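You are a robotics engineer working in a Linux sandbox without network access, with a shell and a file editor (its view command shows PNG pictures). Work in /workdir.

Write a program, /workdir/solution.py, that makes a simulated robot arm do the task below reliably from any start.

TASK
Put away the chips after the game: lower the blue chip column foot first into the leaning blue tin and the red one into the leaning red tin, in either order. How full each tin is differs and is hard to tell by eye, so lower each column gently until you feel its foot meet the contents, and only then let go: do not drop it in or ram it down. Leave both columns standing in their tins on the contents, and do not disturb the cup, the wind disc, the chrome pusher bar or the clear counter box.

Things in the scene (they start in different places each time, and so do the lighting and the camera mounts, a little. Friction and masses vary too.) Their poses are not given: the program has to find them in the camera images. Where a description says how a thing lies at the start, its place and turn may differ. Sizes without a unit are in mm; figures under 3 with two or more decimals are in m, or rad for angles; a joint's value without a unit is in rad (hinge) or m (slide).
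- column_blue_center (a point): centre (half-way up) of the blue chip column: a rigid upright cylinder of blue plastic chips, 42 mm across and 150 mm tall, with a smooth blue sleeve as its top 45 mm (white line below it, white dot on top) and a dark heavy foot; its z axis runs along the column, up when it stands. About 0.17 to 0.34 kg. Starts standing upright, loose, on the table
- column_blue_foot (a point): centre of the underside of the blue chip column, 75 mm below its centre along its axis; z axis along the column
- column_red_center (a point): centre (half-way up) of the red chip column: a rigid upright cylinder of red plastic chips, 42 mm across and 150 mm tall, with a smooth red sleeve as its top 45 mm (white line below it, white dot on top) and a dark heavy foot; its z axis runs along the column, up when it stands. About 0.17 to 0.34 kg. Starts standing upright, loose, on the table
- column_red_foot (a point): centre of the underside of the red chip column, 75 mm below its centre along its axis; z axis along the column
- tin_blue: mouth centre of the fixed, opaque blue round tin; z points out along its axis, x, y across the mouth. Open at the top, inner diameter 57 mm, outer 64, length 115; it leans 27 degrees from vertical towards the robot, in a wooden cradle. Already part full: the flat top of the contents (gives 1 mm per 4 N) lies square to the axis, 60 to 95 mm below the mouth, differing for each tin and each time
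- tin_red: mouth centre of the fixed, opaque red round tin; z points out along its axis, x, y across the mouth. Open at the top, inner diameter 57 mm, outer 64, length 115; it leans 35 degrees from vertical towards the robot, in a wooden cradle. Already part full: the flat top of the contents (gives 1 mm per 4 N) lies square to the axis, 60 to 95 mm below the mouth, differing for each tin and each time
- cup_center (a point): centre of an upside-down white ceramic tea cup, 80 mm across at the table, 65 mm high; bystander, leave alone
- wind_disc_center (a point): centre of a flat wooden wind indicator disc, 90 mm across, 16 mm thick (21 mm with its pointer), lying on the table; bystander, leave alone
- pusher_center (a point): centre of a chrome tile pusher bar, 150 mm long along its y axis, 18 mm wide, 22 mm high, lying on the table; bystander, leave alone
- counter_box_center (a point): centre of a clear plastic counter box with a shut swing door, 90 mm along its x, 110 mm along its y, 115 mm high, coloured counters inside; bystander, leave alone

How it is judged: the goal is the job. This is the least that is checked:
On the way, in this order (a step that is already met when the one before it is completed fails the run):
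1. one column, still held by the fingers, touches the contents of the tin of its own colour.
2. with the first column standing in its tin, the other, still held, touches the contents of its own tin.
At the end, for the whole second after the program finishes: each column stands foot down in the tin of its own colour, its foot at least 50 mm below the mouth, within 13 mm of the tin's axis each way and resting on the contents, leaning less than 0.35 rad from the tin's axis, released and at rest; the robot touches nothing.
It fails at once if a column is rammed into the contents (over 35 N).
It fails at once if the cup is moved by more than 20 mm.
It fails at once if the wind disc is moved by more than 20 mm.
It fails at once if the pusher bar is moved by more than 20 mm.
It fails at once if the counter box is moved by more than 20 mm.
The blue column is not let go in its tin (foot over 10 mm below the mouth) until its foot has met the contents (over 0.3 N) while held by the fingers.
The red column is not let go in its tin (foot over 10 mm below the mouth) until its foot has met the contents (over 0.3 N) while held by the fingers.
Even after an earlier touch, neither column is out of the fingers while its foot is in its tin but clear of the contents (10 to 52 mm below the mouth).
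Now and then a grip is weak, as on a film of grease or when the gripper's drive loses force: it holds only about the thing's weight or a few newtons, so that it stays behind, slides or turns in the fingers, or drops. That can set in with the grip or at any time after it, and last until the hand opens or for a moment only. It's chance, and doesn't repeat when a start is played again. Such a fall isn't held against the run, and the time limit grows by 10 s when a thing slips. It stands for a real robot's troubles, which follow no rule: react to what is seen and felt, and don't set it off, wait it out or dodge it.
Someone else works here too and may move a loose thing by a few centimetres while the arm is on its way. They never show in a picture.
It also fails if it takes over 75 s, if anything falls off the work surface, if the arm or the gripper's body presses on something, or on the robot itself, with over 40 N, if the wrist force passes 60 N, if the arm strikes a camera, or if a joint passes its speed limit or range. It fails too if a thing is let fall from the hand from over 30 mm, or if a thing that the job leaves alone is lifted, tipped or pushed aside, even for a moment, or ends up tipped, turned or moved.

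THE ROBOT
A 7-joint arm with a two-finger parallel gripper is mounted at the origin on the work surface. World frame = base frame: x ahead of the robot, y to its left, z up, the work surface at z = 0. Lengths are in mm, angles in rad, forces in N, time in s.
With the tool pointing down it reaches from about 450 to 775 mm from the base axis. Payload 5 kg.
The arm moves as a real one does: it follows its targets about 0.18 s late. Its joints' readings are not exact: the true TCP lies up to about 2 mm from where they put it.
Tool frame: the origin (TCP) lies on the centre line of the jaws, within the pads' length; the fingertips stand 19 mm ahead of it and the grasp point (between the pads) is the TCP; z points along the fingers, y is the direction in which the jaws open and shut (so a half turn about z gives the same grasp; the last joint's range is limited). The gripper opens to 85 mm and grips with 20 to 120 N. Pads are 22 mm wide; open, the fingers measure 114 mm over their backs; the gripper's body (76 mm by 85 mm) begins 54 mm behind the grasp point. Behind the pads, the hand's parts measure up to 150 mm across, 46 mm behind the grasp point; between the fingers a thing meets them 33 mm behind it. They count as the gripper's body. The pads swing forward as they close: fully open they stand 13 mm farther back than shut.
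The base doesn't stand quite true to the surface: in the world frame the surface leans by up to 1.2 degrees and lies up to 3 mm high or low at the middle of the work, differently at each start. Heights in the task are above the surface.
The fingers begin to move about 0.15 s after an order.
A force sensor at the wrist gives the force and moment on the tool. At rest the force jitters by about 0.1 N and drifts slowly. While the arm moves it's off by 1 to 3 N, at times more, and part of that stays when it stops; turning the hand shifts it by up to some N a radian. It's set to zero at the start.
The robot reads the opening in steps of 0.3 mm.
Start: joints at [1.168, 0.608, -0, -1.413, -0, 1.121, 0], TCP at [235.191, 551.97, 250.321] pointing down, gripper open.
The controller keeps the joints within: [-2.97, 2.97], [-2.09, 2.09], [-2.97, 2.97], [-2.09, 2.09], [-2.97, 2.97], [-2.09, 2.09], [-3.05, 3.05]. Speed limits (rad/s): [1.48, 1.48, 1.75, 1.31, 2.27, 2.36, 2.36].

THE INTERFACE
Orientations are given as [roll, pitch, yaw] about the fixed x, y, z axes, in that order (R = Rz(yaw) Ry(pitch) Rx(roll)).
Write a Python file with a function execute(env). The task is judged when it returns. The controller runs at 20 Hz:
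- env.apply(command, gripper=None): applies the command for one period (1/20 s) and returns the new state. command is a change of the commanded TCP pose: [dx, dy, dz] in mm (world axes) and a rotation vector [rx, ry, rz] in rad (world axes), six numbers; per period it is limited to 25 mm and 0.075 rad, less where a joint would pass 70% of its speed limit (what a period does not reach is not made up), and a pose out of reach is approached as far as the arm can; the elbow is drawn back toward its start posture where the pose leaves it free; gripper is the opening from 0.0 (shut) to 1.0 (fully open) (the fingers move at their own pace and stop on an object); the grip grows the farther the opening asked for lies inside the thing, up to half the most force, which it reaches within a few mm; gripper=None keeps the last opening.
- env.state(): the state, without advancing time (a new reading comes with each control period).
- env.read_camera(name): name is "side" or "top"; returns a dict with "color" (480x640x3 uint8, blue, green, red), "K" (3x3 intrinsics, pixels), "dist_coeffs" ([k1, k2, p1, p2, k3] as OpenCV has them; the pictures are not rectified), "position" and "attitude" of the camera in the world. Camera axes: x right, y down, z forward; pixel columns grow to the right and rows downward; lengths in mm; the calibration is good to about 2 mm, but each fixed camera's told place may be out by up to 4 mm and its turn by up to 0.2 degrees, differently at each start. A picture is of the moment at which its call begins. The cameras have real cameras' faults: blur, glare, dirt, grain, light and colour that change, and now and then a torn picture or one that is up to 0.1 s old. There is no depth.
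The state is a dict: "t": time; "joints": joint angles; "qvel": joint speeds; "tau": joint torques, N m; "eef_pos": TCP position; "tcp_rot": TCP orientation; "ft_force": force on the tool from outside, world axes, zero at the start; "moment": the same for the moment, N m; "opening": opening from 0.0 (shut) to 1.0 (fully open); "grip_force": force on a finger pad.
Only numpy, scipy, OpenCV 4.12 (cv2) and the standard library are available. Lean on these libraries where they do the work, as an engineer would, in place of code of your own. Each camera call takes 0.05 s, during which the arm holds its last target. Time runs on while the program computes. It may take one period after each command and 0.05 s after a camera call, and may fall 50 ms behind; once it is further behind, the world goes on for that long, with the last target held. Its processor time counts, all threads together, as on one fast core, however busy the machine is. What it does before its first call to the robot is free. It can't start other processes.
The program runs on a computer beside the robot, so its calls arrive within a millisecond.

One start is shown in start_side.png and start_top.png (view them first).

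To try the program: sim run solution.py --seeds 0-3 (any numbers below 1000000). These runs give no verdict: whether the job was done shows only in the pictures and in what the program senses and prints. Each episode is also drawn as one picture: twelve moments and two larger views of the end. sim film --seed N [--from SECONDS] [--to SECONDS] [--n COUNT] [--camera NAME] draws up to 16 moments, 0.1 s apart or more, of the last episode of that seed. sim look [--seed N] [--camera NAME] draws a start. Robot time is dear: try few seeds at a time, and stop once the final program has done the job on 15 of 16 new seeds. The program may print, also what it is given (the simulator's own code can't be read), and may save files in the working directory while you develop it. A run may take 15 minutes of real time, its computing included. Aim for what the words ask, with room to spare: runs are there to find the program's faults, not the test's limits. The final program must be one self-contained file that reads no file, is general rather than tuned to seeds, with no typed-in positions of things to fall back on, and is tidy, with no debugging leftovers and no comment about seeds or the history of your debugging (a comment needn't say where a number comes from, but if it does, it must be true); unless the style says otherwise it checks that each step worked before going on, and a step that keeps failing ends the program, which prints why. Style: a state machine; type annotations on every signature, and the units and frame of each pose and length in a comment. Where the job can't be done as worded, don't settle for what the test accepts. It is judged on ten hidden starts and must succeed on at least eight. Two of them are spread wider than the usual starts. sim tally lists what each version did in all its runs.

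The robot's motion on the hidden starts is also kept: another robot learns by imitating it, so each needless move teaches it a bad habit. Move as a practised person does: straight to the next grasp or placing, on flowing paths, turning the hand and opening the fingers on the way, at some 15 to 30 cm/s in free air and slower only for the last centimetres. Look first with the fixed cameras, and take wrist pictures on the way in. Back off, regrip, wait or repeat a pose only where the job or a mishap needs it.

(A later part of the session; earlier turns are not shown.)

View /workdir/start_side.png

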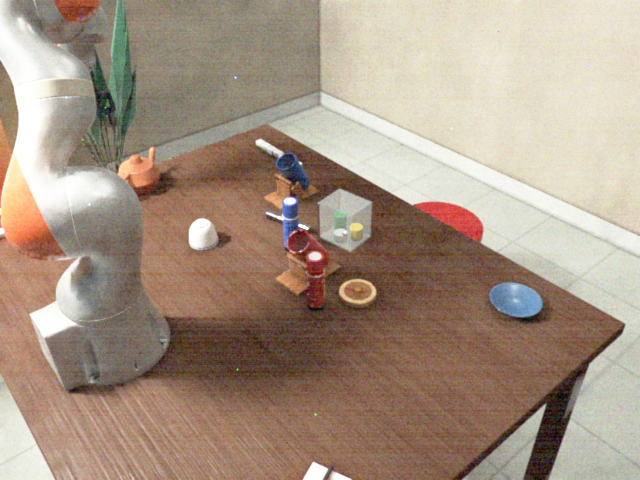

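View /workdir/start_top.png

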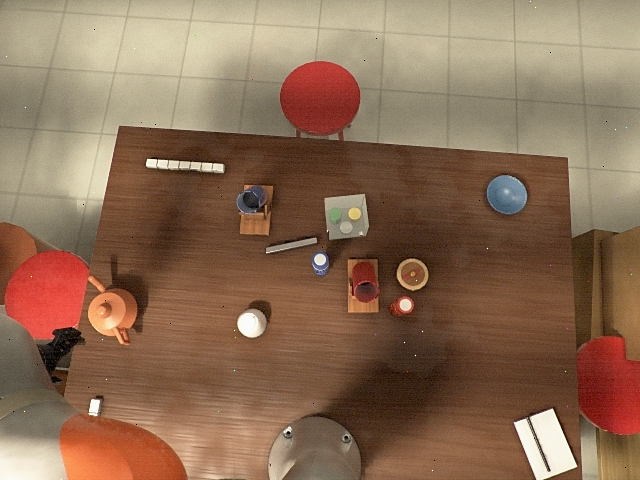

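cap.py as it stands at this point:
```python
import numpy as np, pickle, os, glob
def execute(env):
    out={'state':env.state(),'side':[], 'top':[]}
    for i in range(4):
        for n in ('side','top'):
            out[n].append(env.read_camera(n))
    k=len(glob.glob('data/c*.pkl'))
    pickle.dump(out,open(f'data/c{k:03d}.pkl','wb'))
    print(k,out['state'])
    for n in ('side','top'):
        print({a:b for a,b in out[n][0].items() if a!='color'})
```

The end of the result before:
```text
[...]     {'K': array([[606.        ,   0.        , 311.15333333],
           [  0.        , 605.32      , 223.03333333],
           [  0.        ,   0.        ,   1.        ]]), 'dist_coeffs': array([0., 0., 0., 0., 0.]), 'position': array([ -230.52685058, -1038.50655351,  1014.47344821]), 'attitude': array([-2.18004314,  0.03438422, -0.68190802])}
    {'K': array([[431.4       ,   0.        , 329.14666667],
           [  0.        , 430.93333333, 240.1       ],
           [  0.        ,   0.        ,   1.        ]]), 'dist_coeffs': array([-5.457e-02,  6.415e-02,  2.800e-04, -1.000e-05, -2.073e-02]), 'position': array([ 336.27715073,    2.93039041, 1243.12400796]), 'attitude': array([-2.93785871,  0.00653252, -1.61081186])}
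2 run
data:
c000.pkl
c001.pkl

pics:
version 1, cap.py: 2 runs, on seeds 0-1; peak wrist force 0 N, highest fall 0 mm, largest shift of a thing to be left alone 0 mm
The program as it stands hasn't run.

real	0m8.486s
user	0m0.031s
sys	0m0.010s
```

```bash
cd /workdir; sim run cap.py --seeds 2-19 | grep -c ran; ls data pics; cat > view.py <<'E'
import pickle,cv2,numpy as np,glob
from scipy.spatial.transform import Rotation as Ro
def proj(c,P):
    R=Ro.from_euler('xyz',c['attitude']).as_matrix()
    q=(np.asarray(P,float).reshape(-1,3)-c['position'])@R
    return cv2.projectPoints(q,np.zeros(3),np.zeros(3),c['K'],c['dist_coeffs'])[0].reshape(-1,2)
fs=sorted(glob.glob('data/c*.pkl'))
for name in ('top','side'):
  for b in range(0,len(fs),10):
    T=[]
    for f in fs[b:b+10]:
        d=pickle.load(open(f,'rb')); c=d[name][0]
        u,v=proj(c,[600,0,50])[0].astype(int)
        im=c['color'][max(v-105,0):max(v-105,0)+210,u-160:u+160]
        im=cv2.resize(im,None,fx=2,fy=2,interpolation=cv2.INTER_CUBIC)
        cv2.putText(im,f[5:9],(5,20),0,.7,(0,255,255),2);T.append(im)
    while len(T)%3: T.append(T[0]*0)
    cv2.imwrite(f'pics/m_{name}{b}.png',np.vstack([np.hstack(T[i:i+3]) for i in range(0,len(T),3)]))
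E
python3 view.py
```

View /workdir/pics/m_top0.png

View /workdir/pics/m_side0.png

```text
18
data:
c000.pkl
c001.pkl
c002.pkl
c003.pkl
c004.pkl
c005.pkl
c006.pkl
c007.pkl
c008.pkl
c009.pkl
c010.pkl
c011.pkl
c012.pkl
c013.pkl
c014.pkl
c015.pkl
c016.pkl
c017.pkl
c018.pkl
c019.pkl

pics:
```

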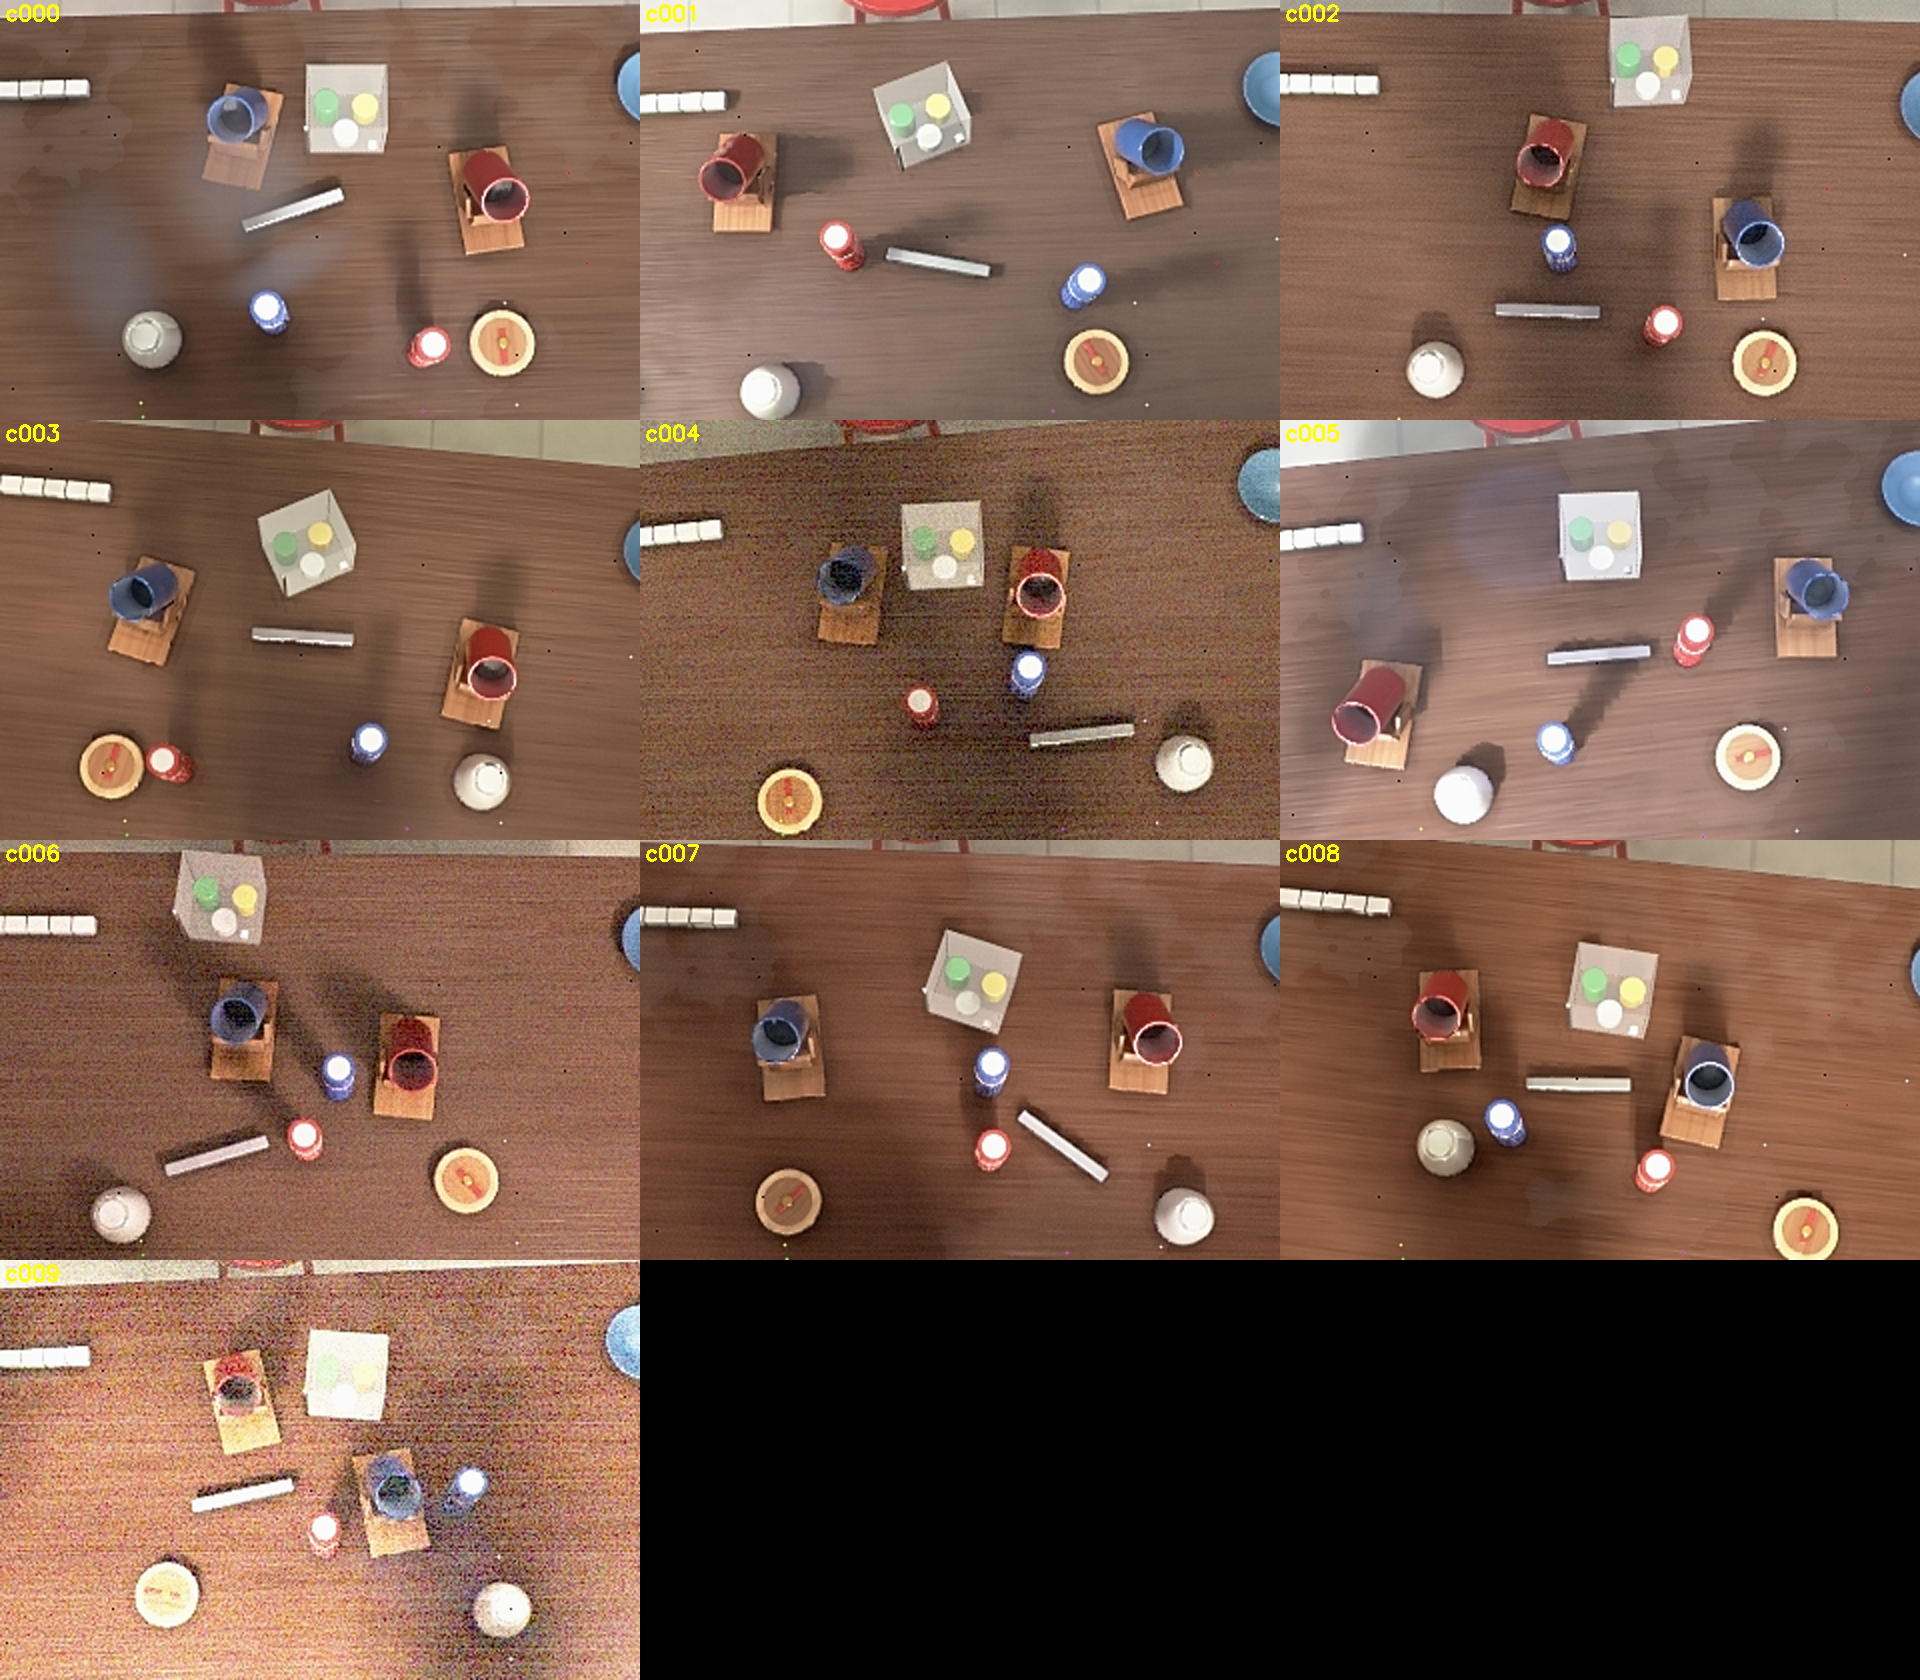

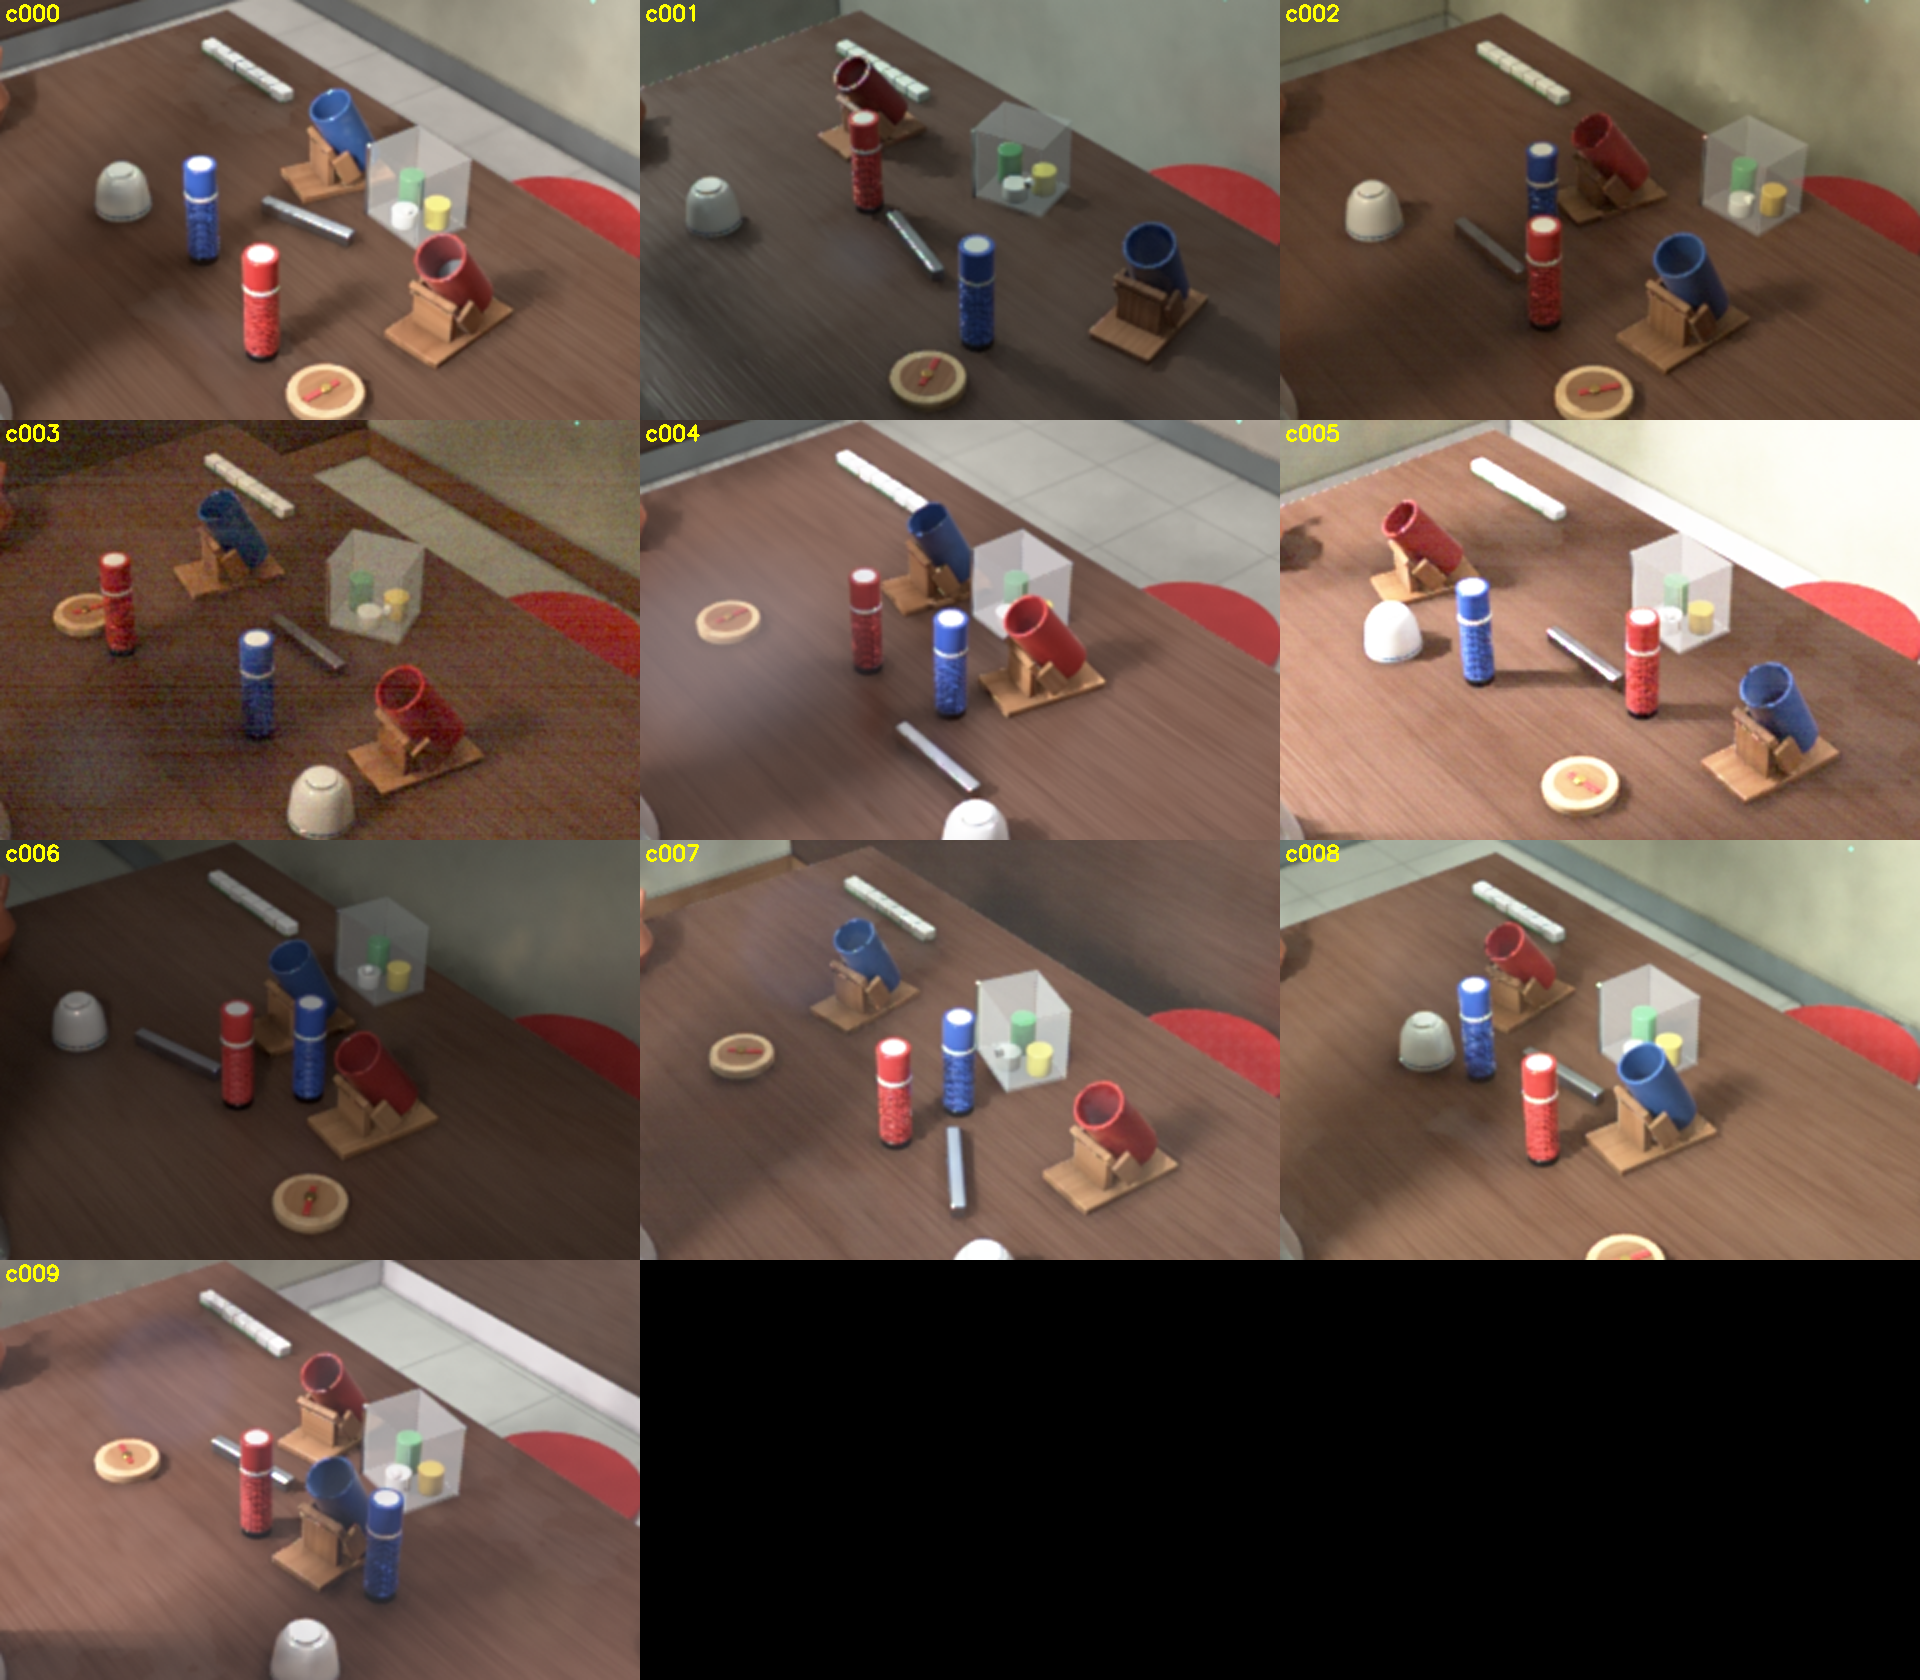

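View /workdir/pics/m_top10.png

View /workdir/pics/m_side10.png

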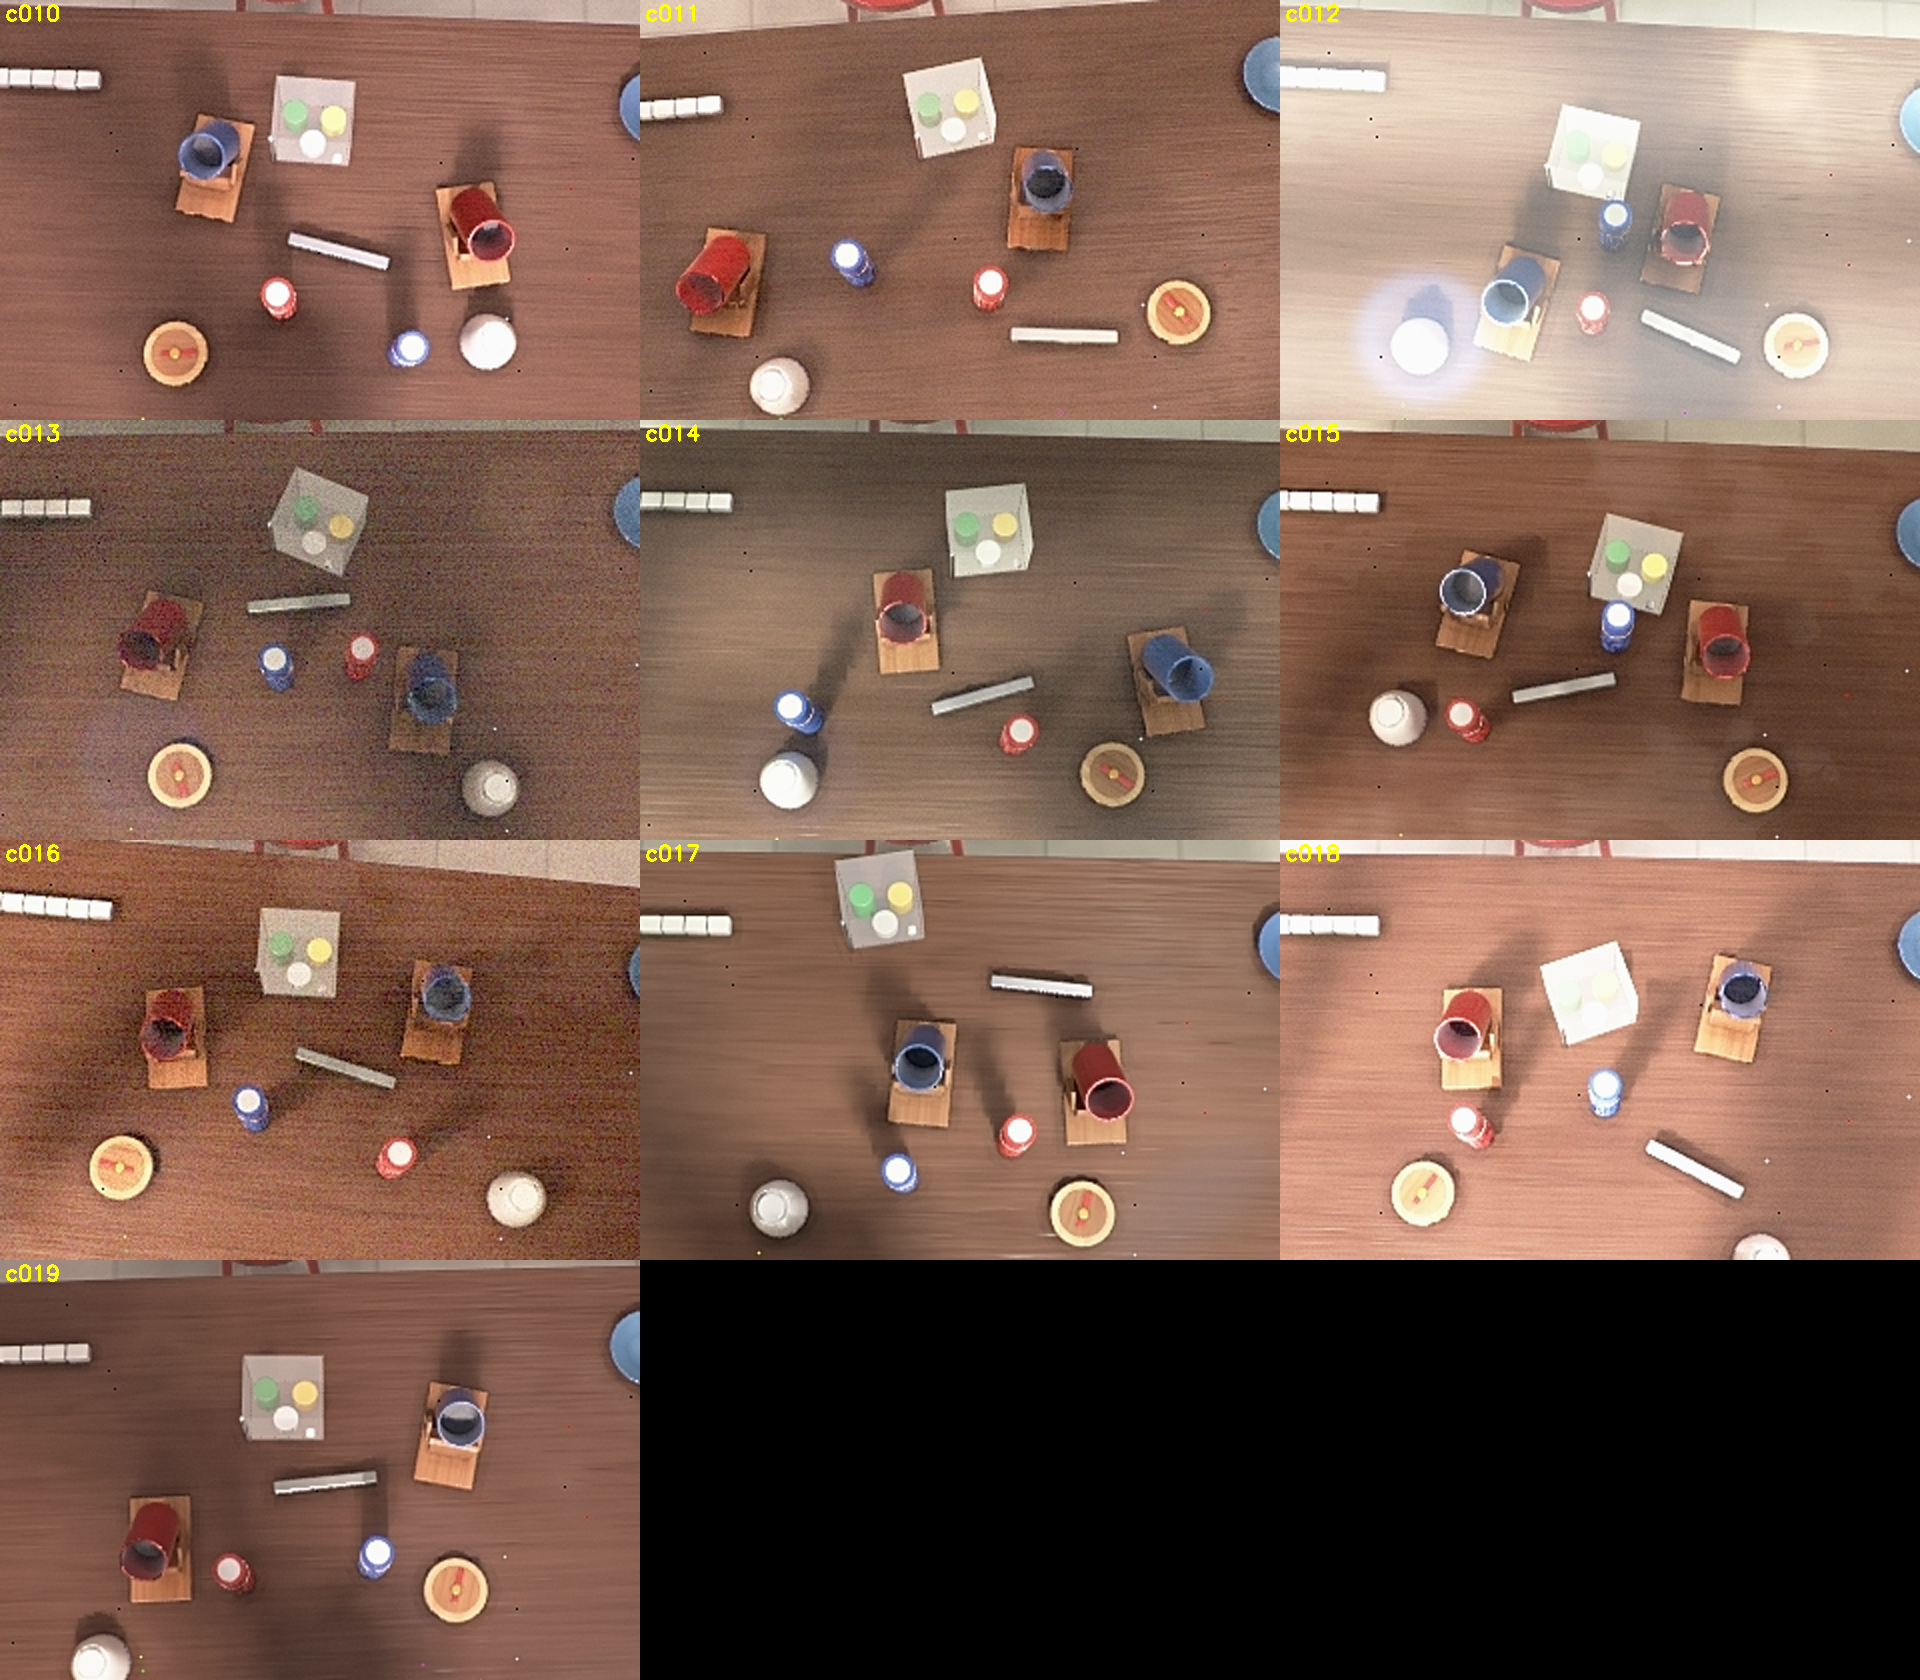

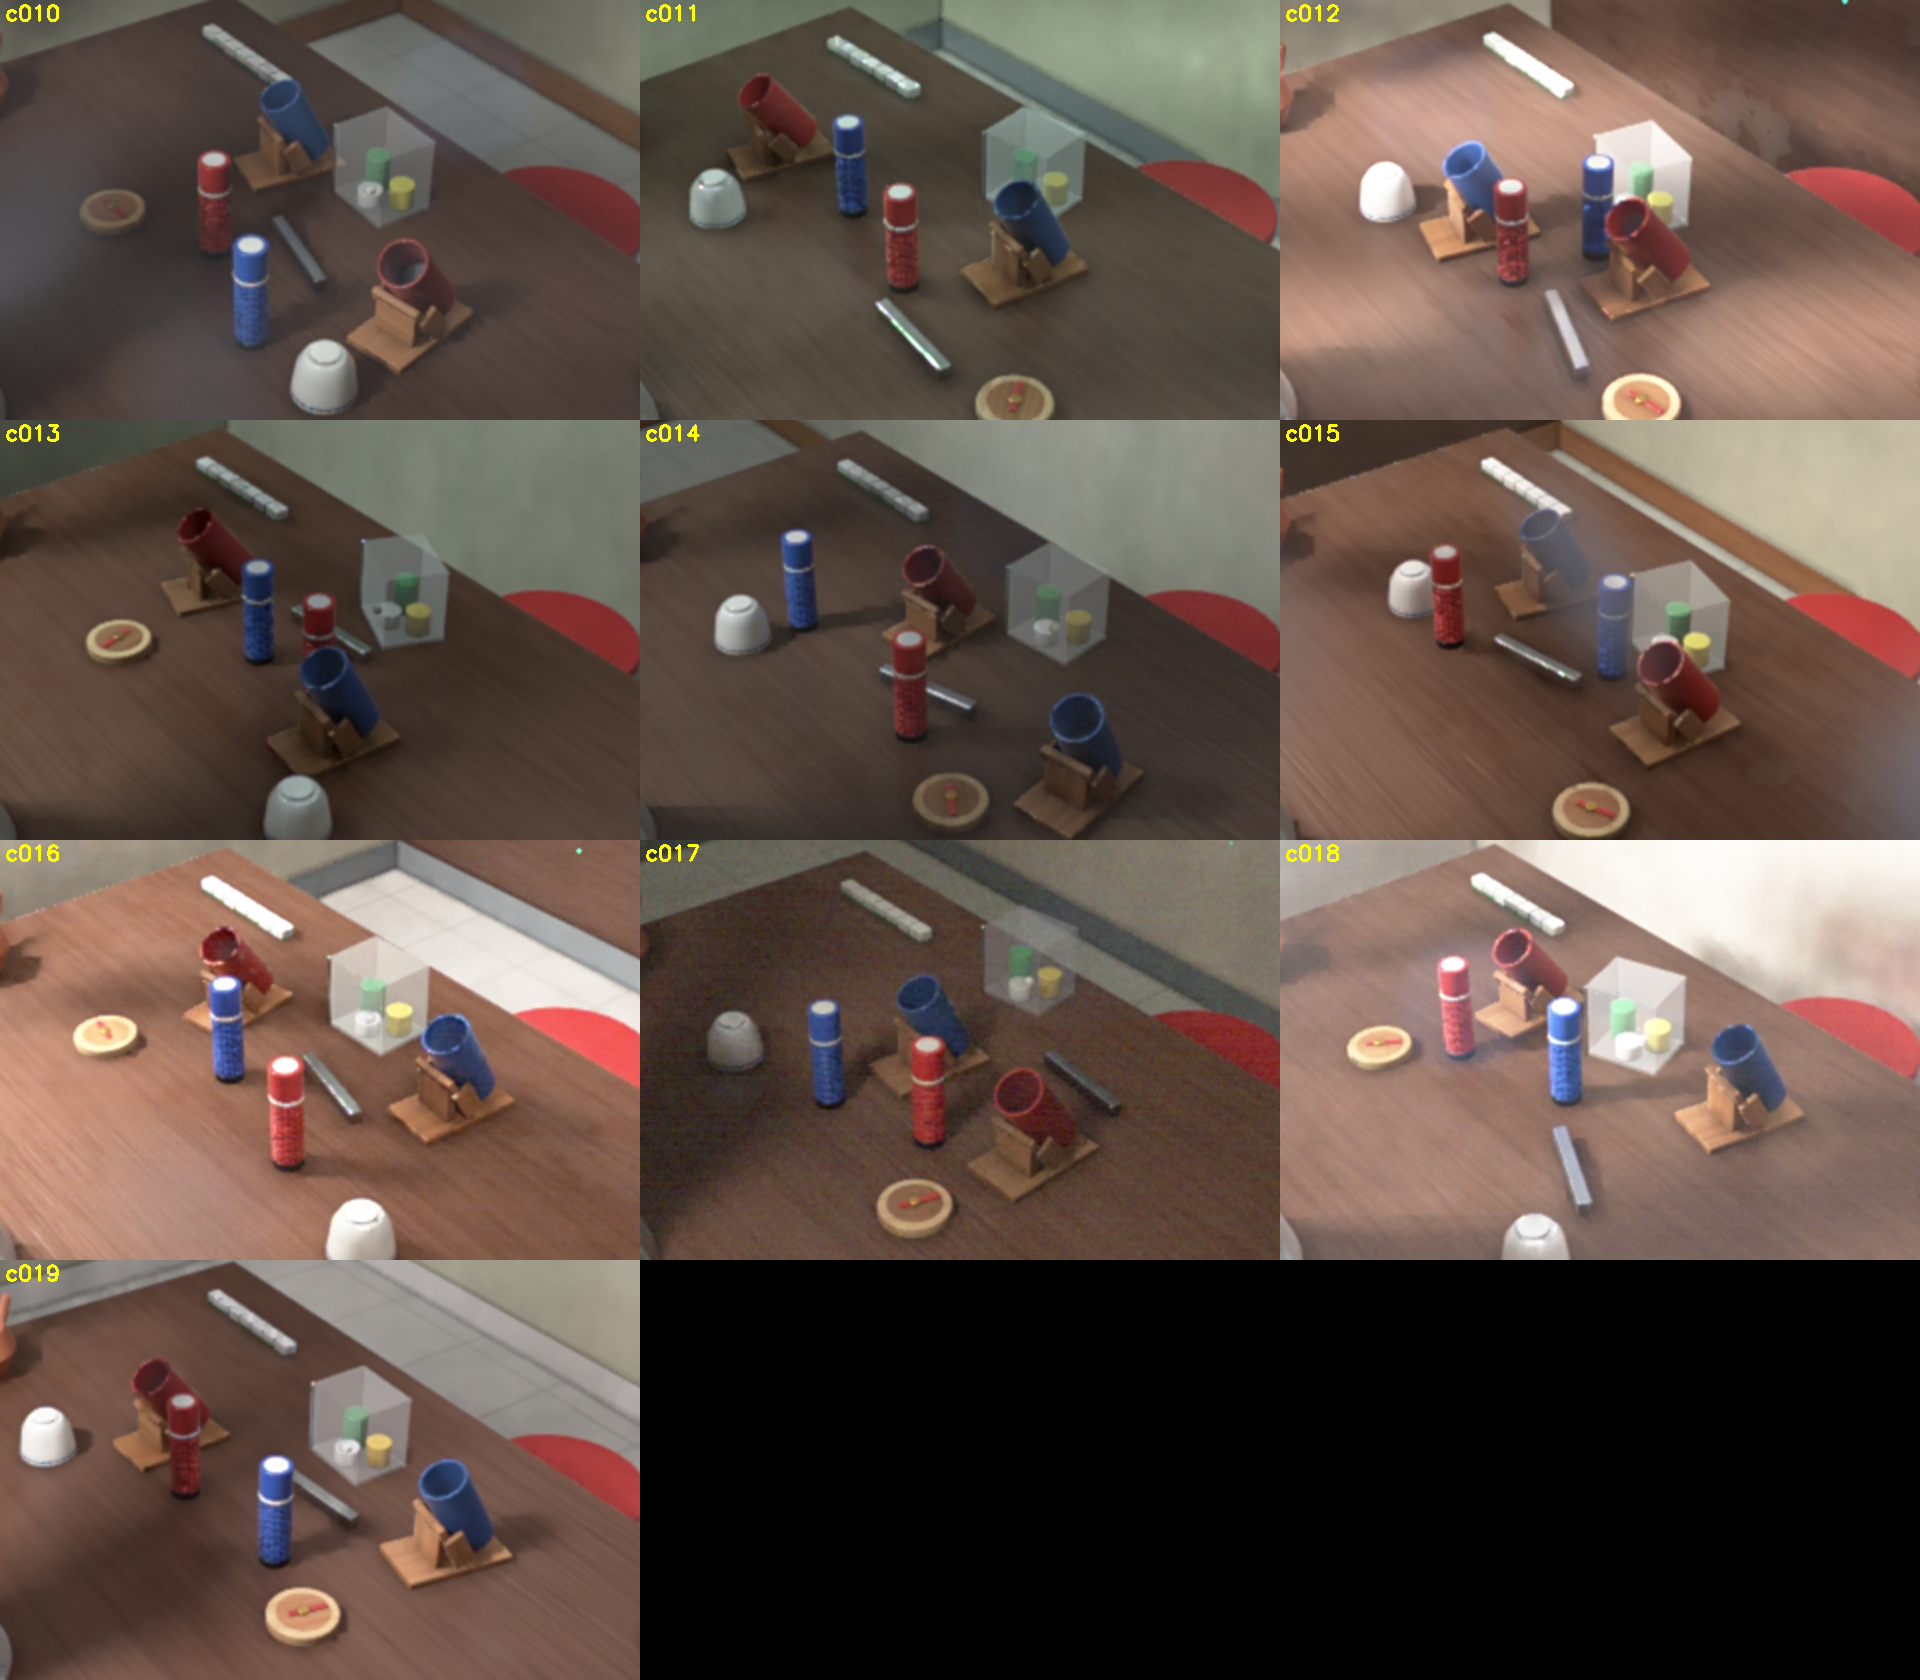

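```bash
cd /workdir; cat > v2.py <<'E'
import pickle,cv2,numpy as np
from view import proj
rows=[]
for k,name in [(9,'top'),(12,'top'),(13,'top'),(18,'top'),(15,'side'),(3,'side'),(10,'side')]:
    d=pickle.load(open(f'data/c{k:03d}.pkl','rb')); c=d[name][0]
    im=np.mean([x['color'] for x in d[name][:3]],0).astype(np.float32)
    u,v=proj(c,[600,0,50])[0].astype(int)
    im=im[v-75:v+65,u-110:u+110]
    s=cv2.GaussianBlur(im,(0,0),.7)
    B,G,R=cv2.split(s); S=B+G+R+30
    red=(R-G-np.abs(G-B))/S; blue=(B-R)/S
    g=lambda x,k:cv2.cvtColor(np.clip((x-np.median(x))*k+70,0,255).astype(np.uint8),8)
    rows.append(cv2.resize(np.hstack([im.astype(np.uint8),g(red,500),g(blue,400)]),None,fx=3,fy=3,interpolation=cv2.INTER_CUBIC))
cv2.imwrite('pics/f1.png',np.vstack(rows[:4]));cv2.imwrite('pics/f2.png',np.vstack(rows[4:]))
E
python3 v2.py
cat > fk.py <<'E'
import numpy as np
q=[1.168,.6078,0,-1.4132,0,1.1206,0]
for a,b,c in((340,400,400),(360,420,400)):
    print(b*np.sin(q[1])+c*np.sin(q[1]-q[3]),np.hypot(235.19,551.97), a+b*np.cos(q[1])+c*np.cos(q[1]-q[3])-250.32)
E
python3 fk.py
```

View /workdir/pics/f1.png

View /workdir/pics/f2.png

```text
588.5685369717817 599.9876807068625 243.98296786324516
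599.9897939633242 599.9876807068625 280.40109469711814
```

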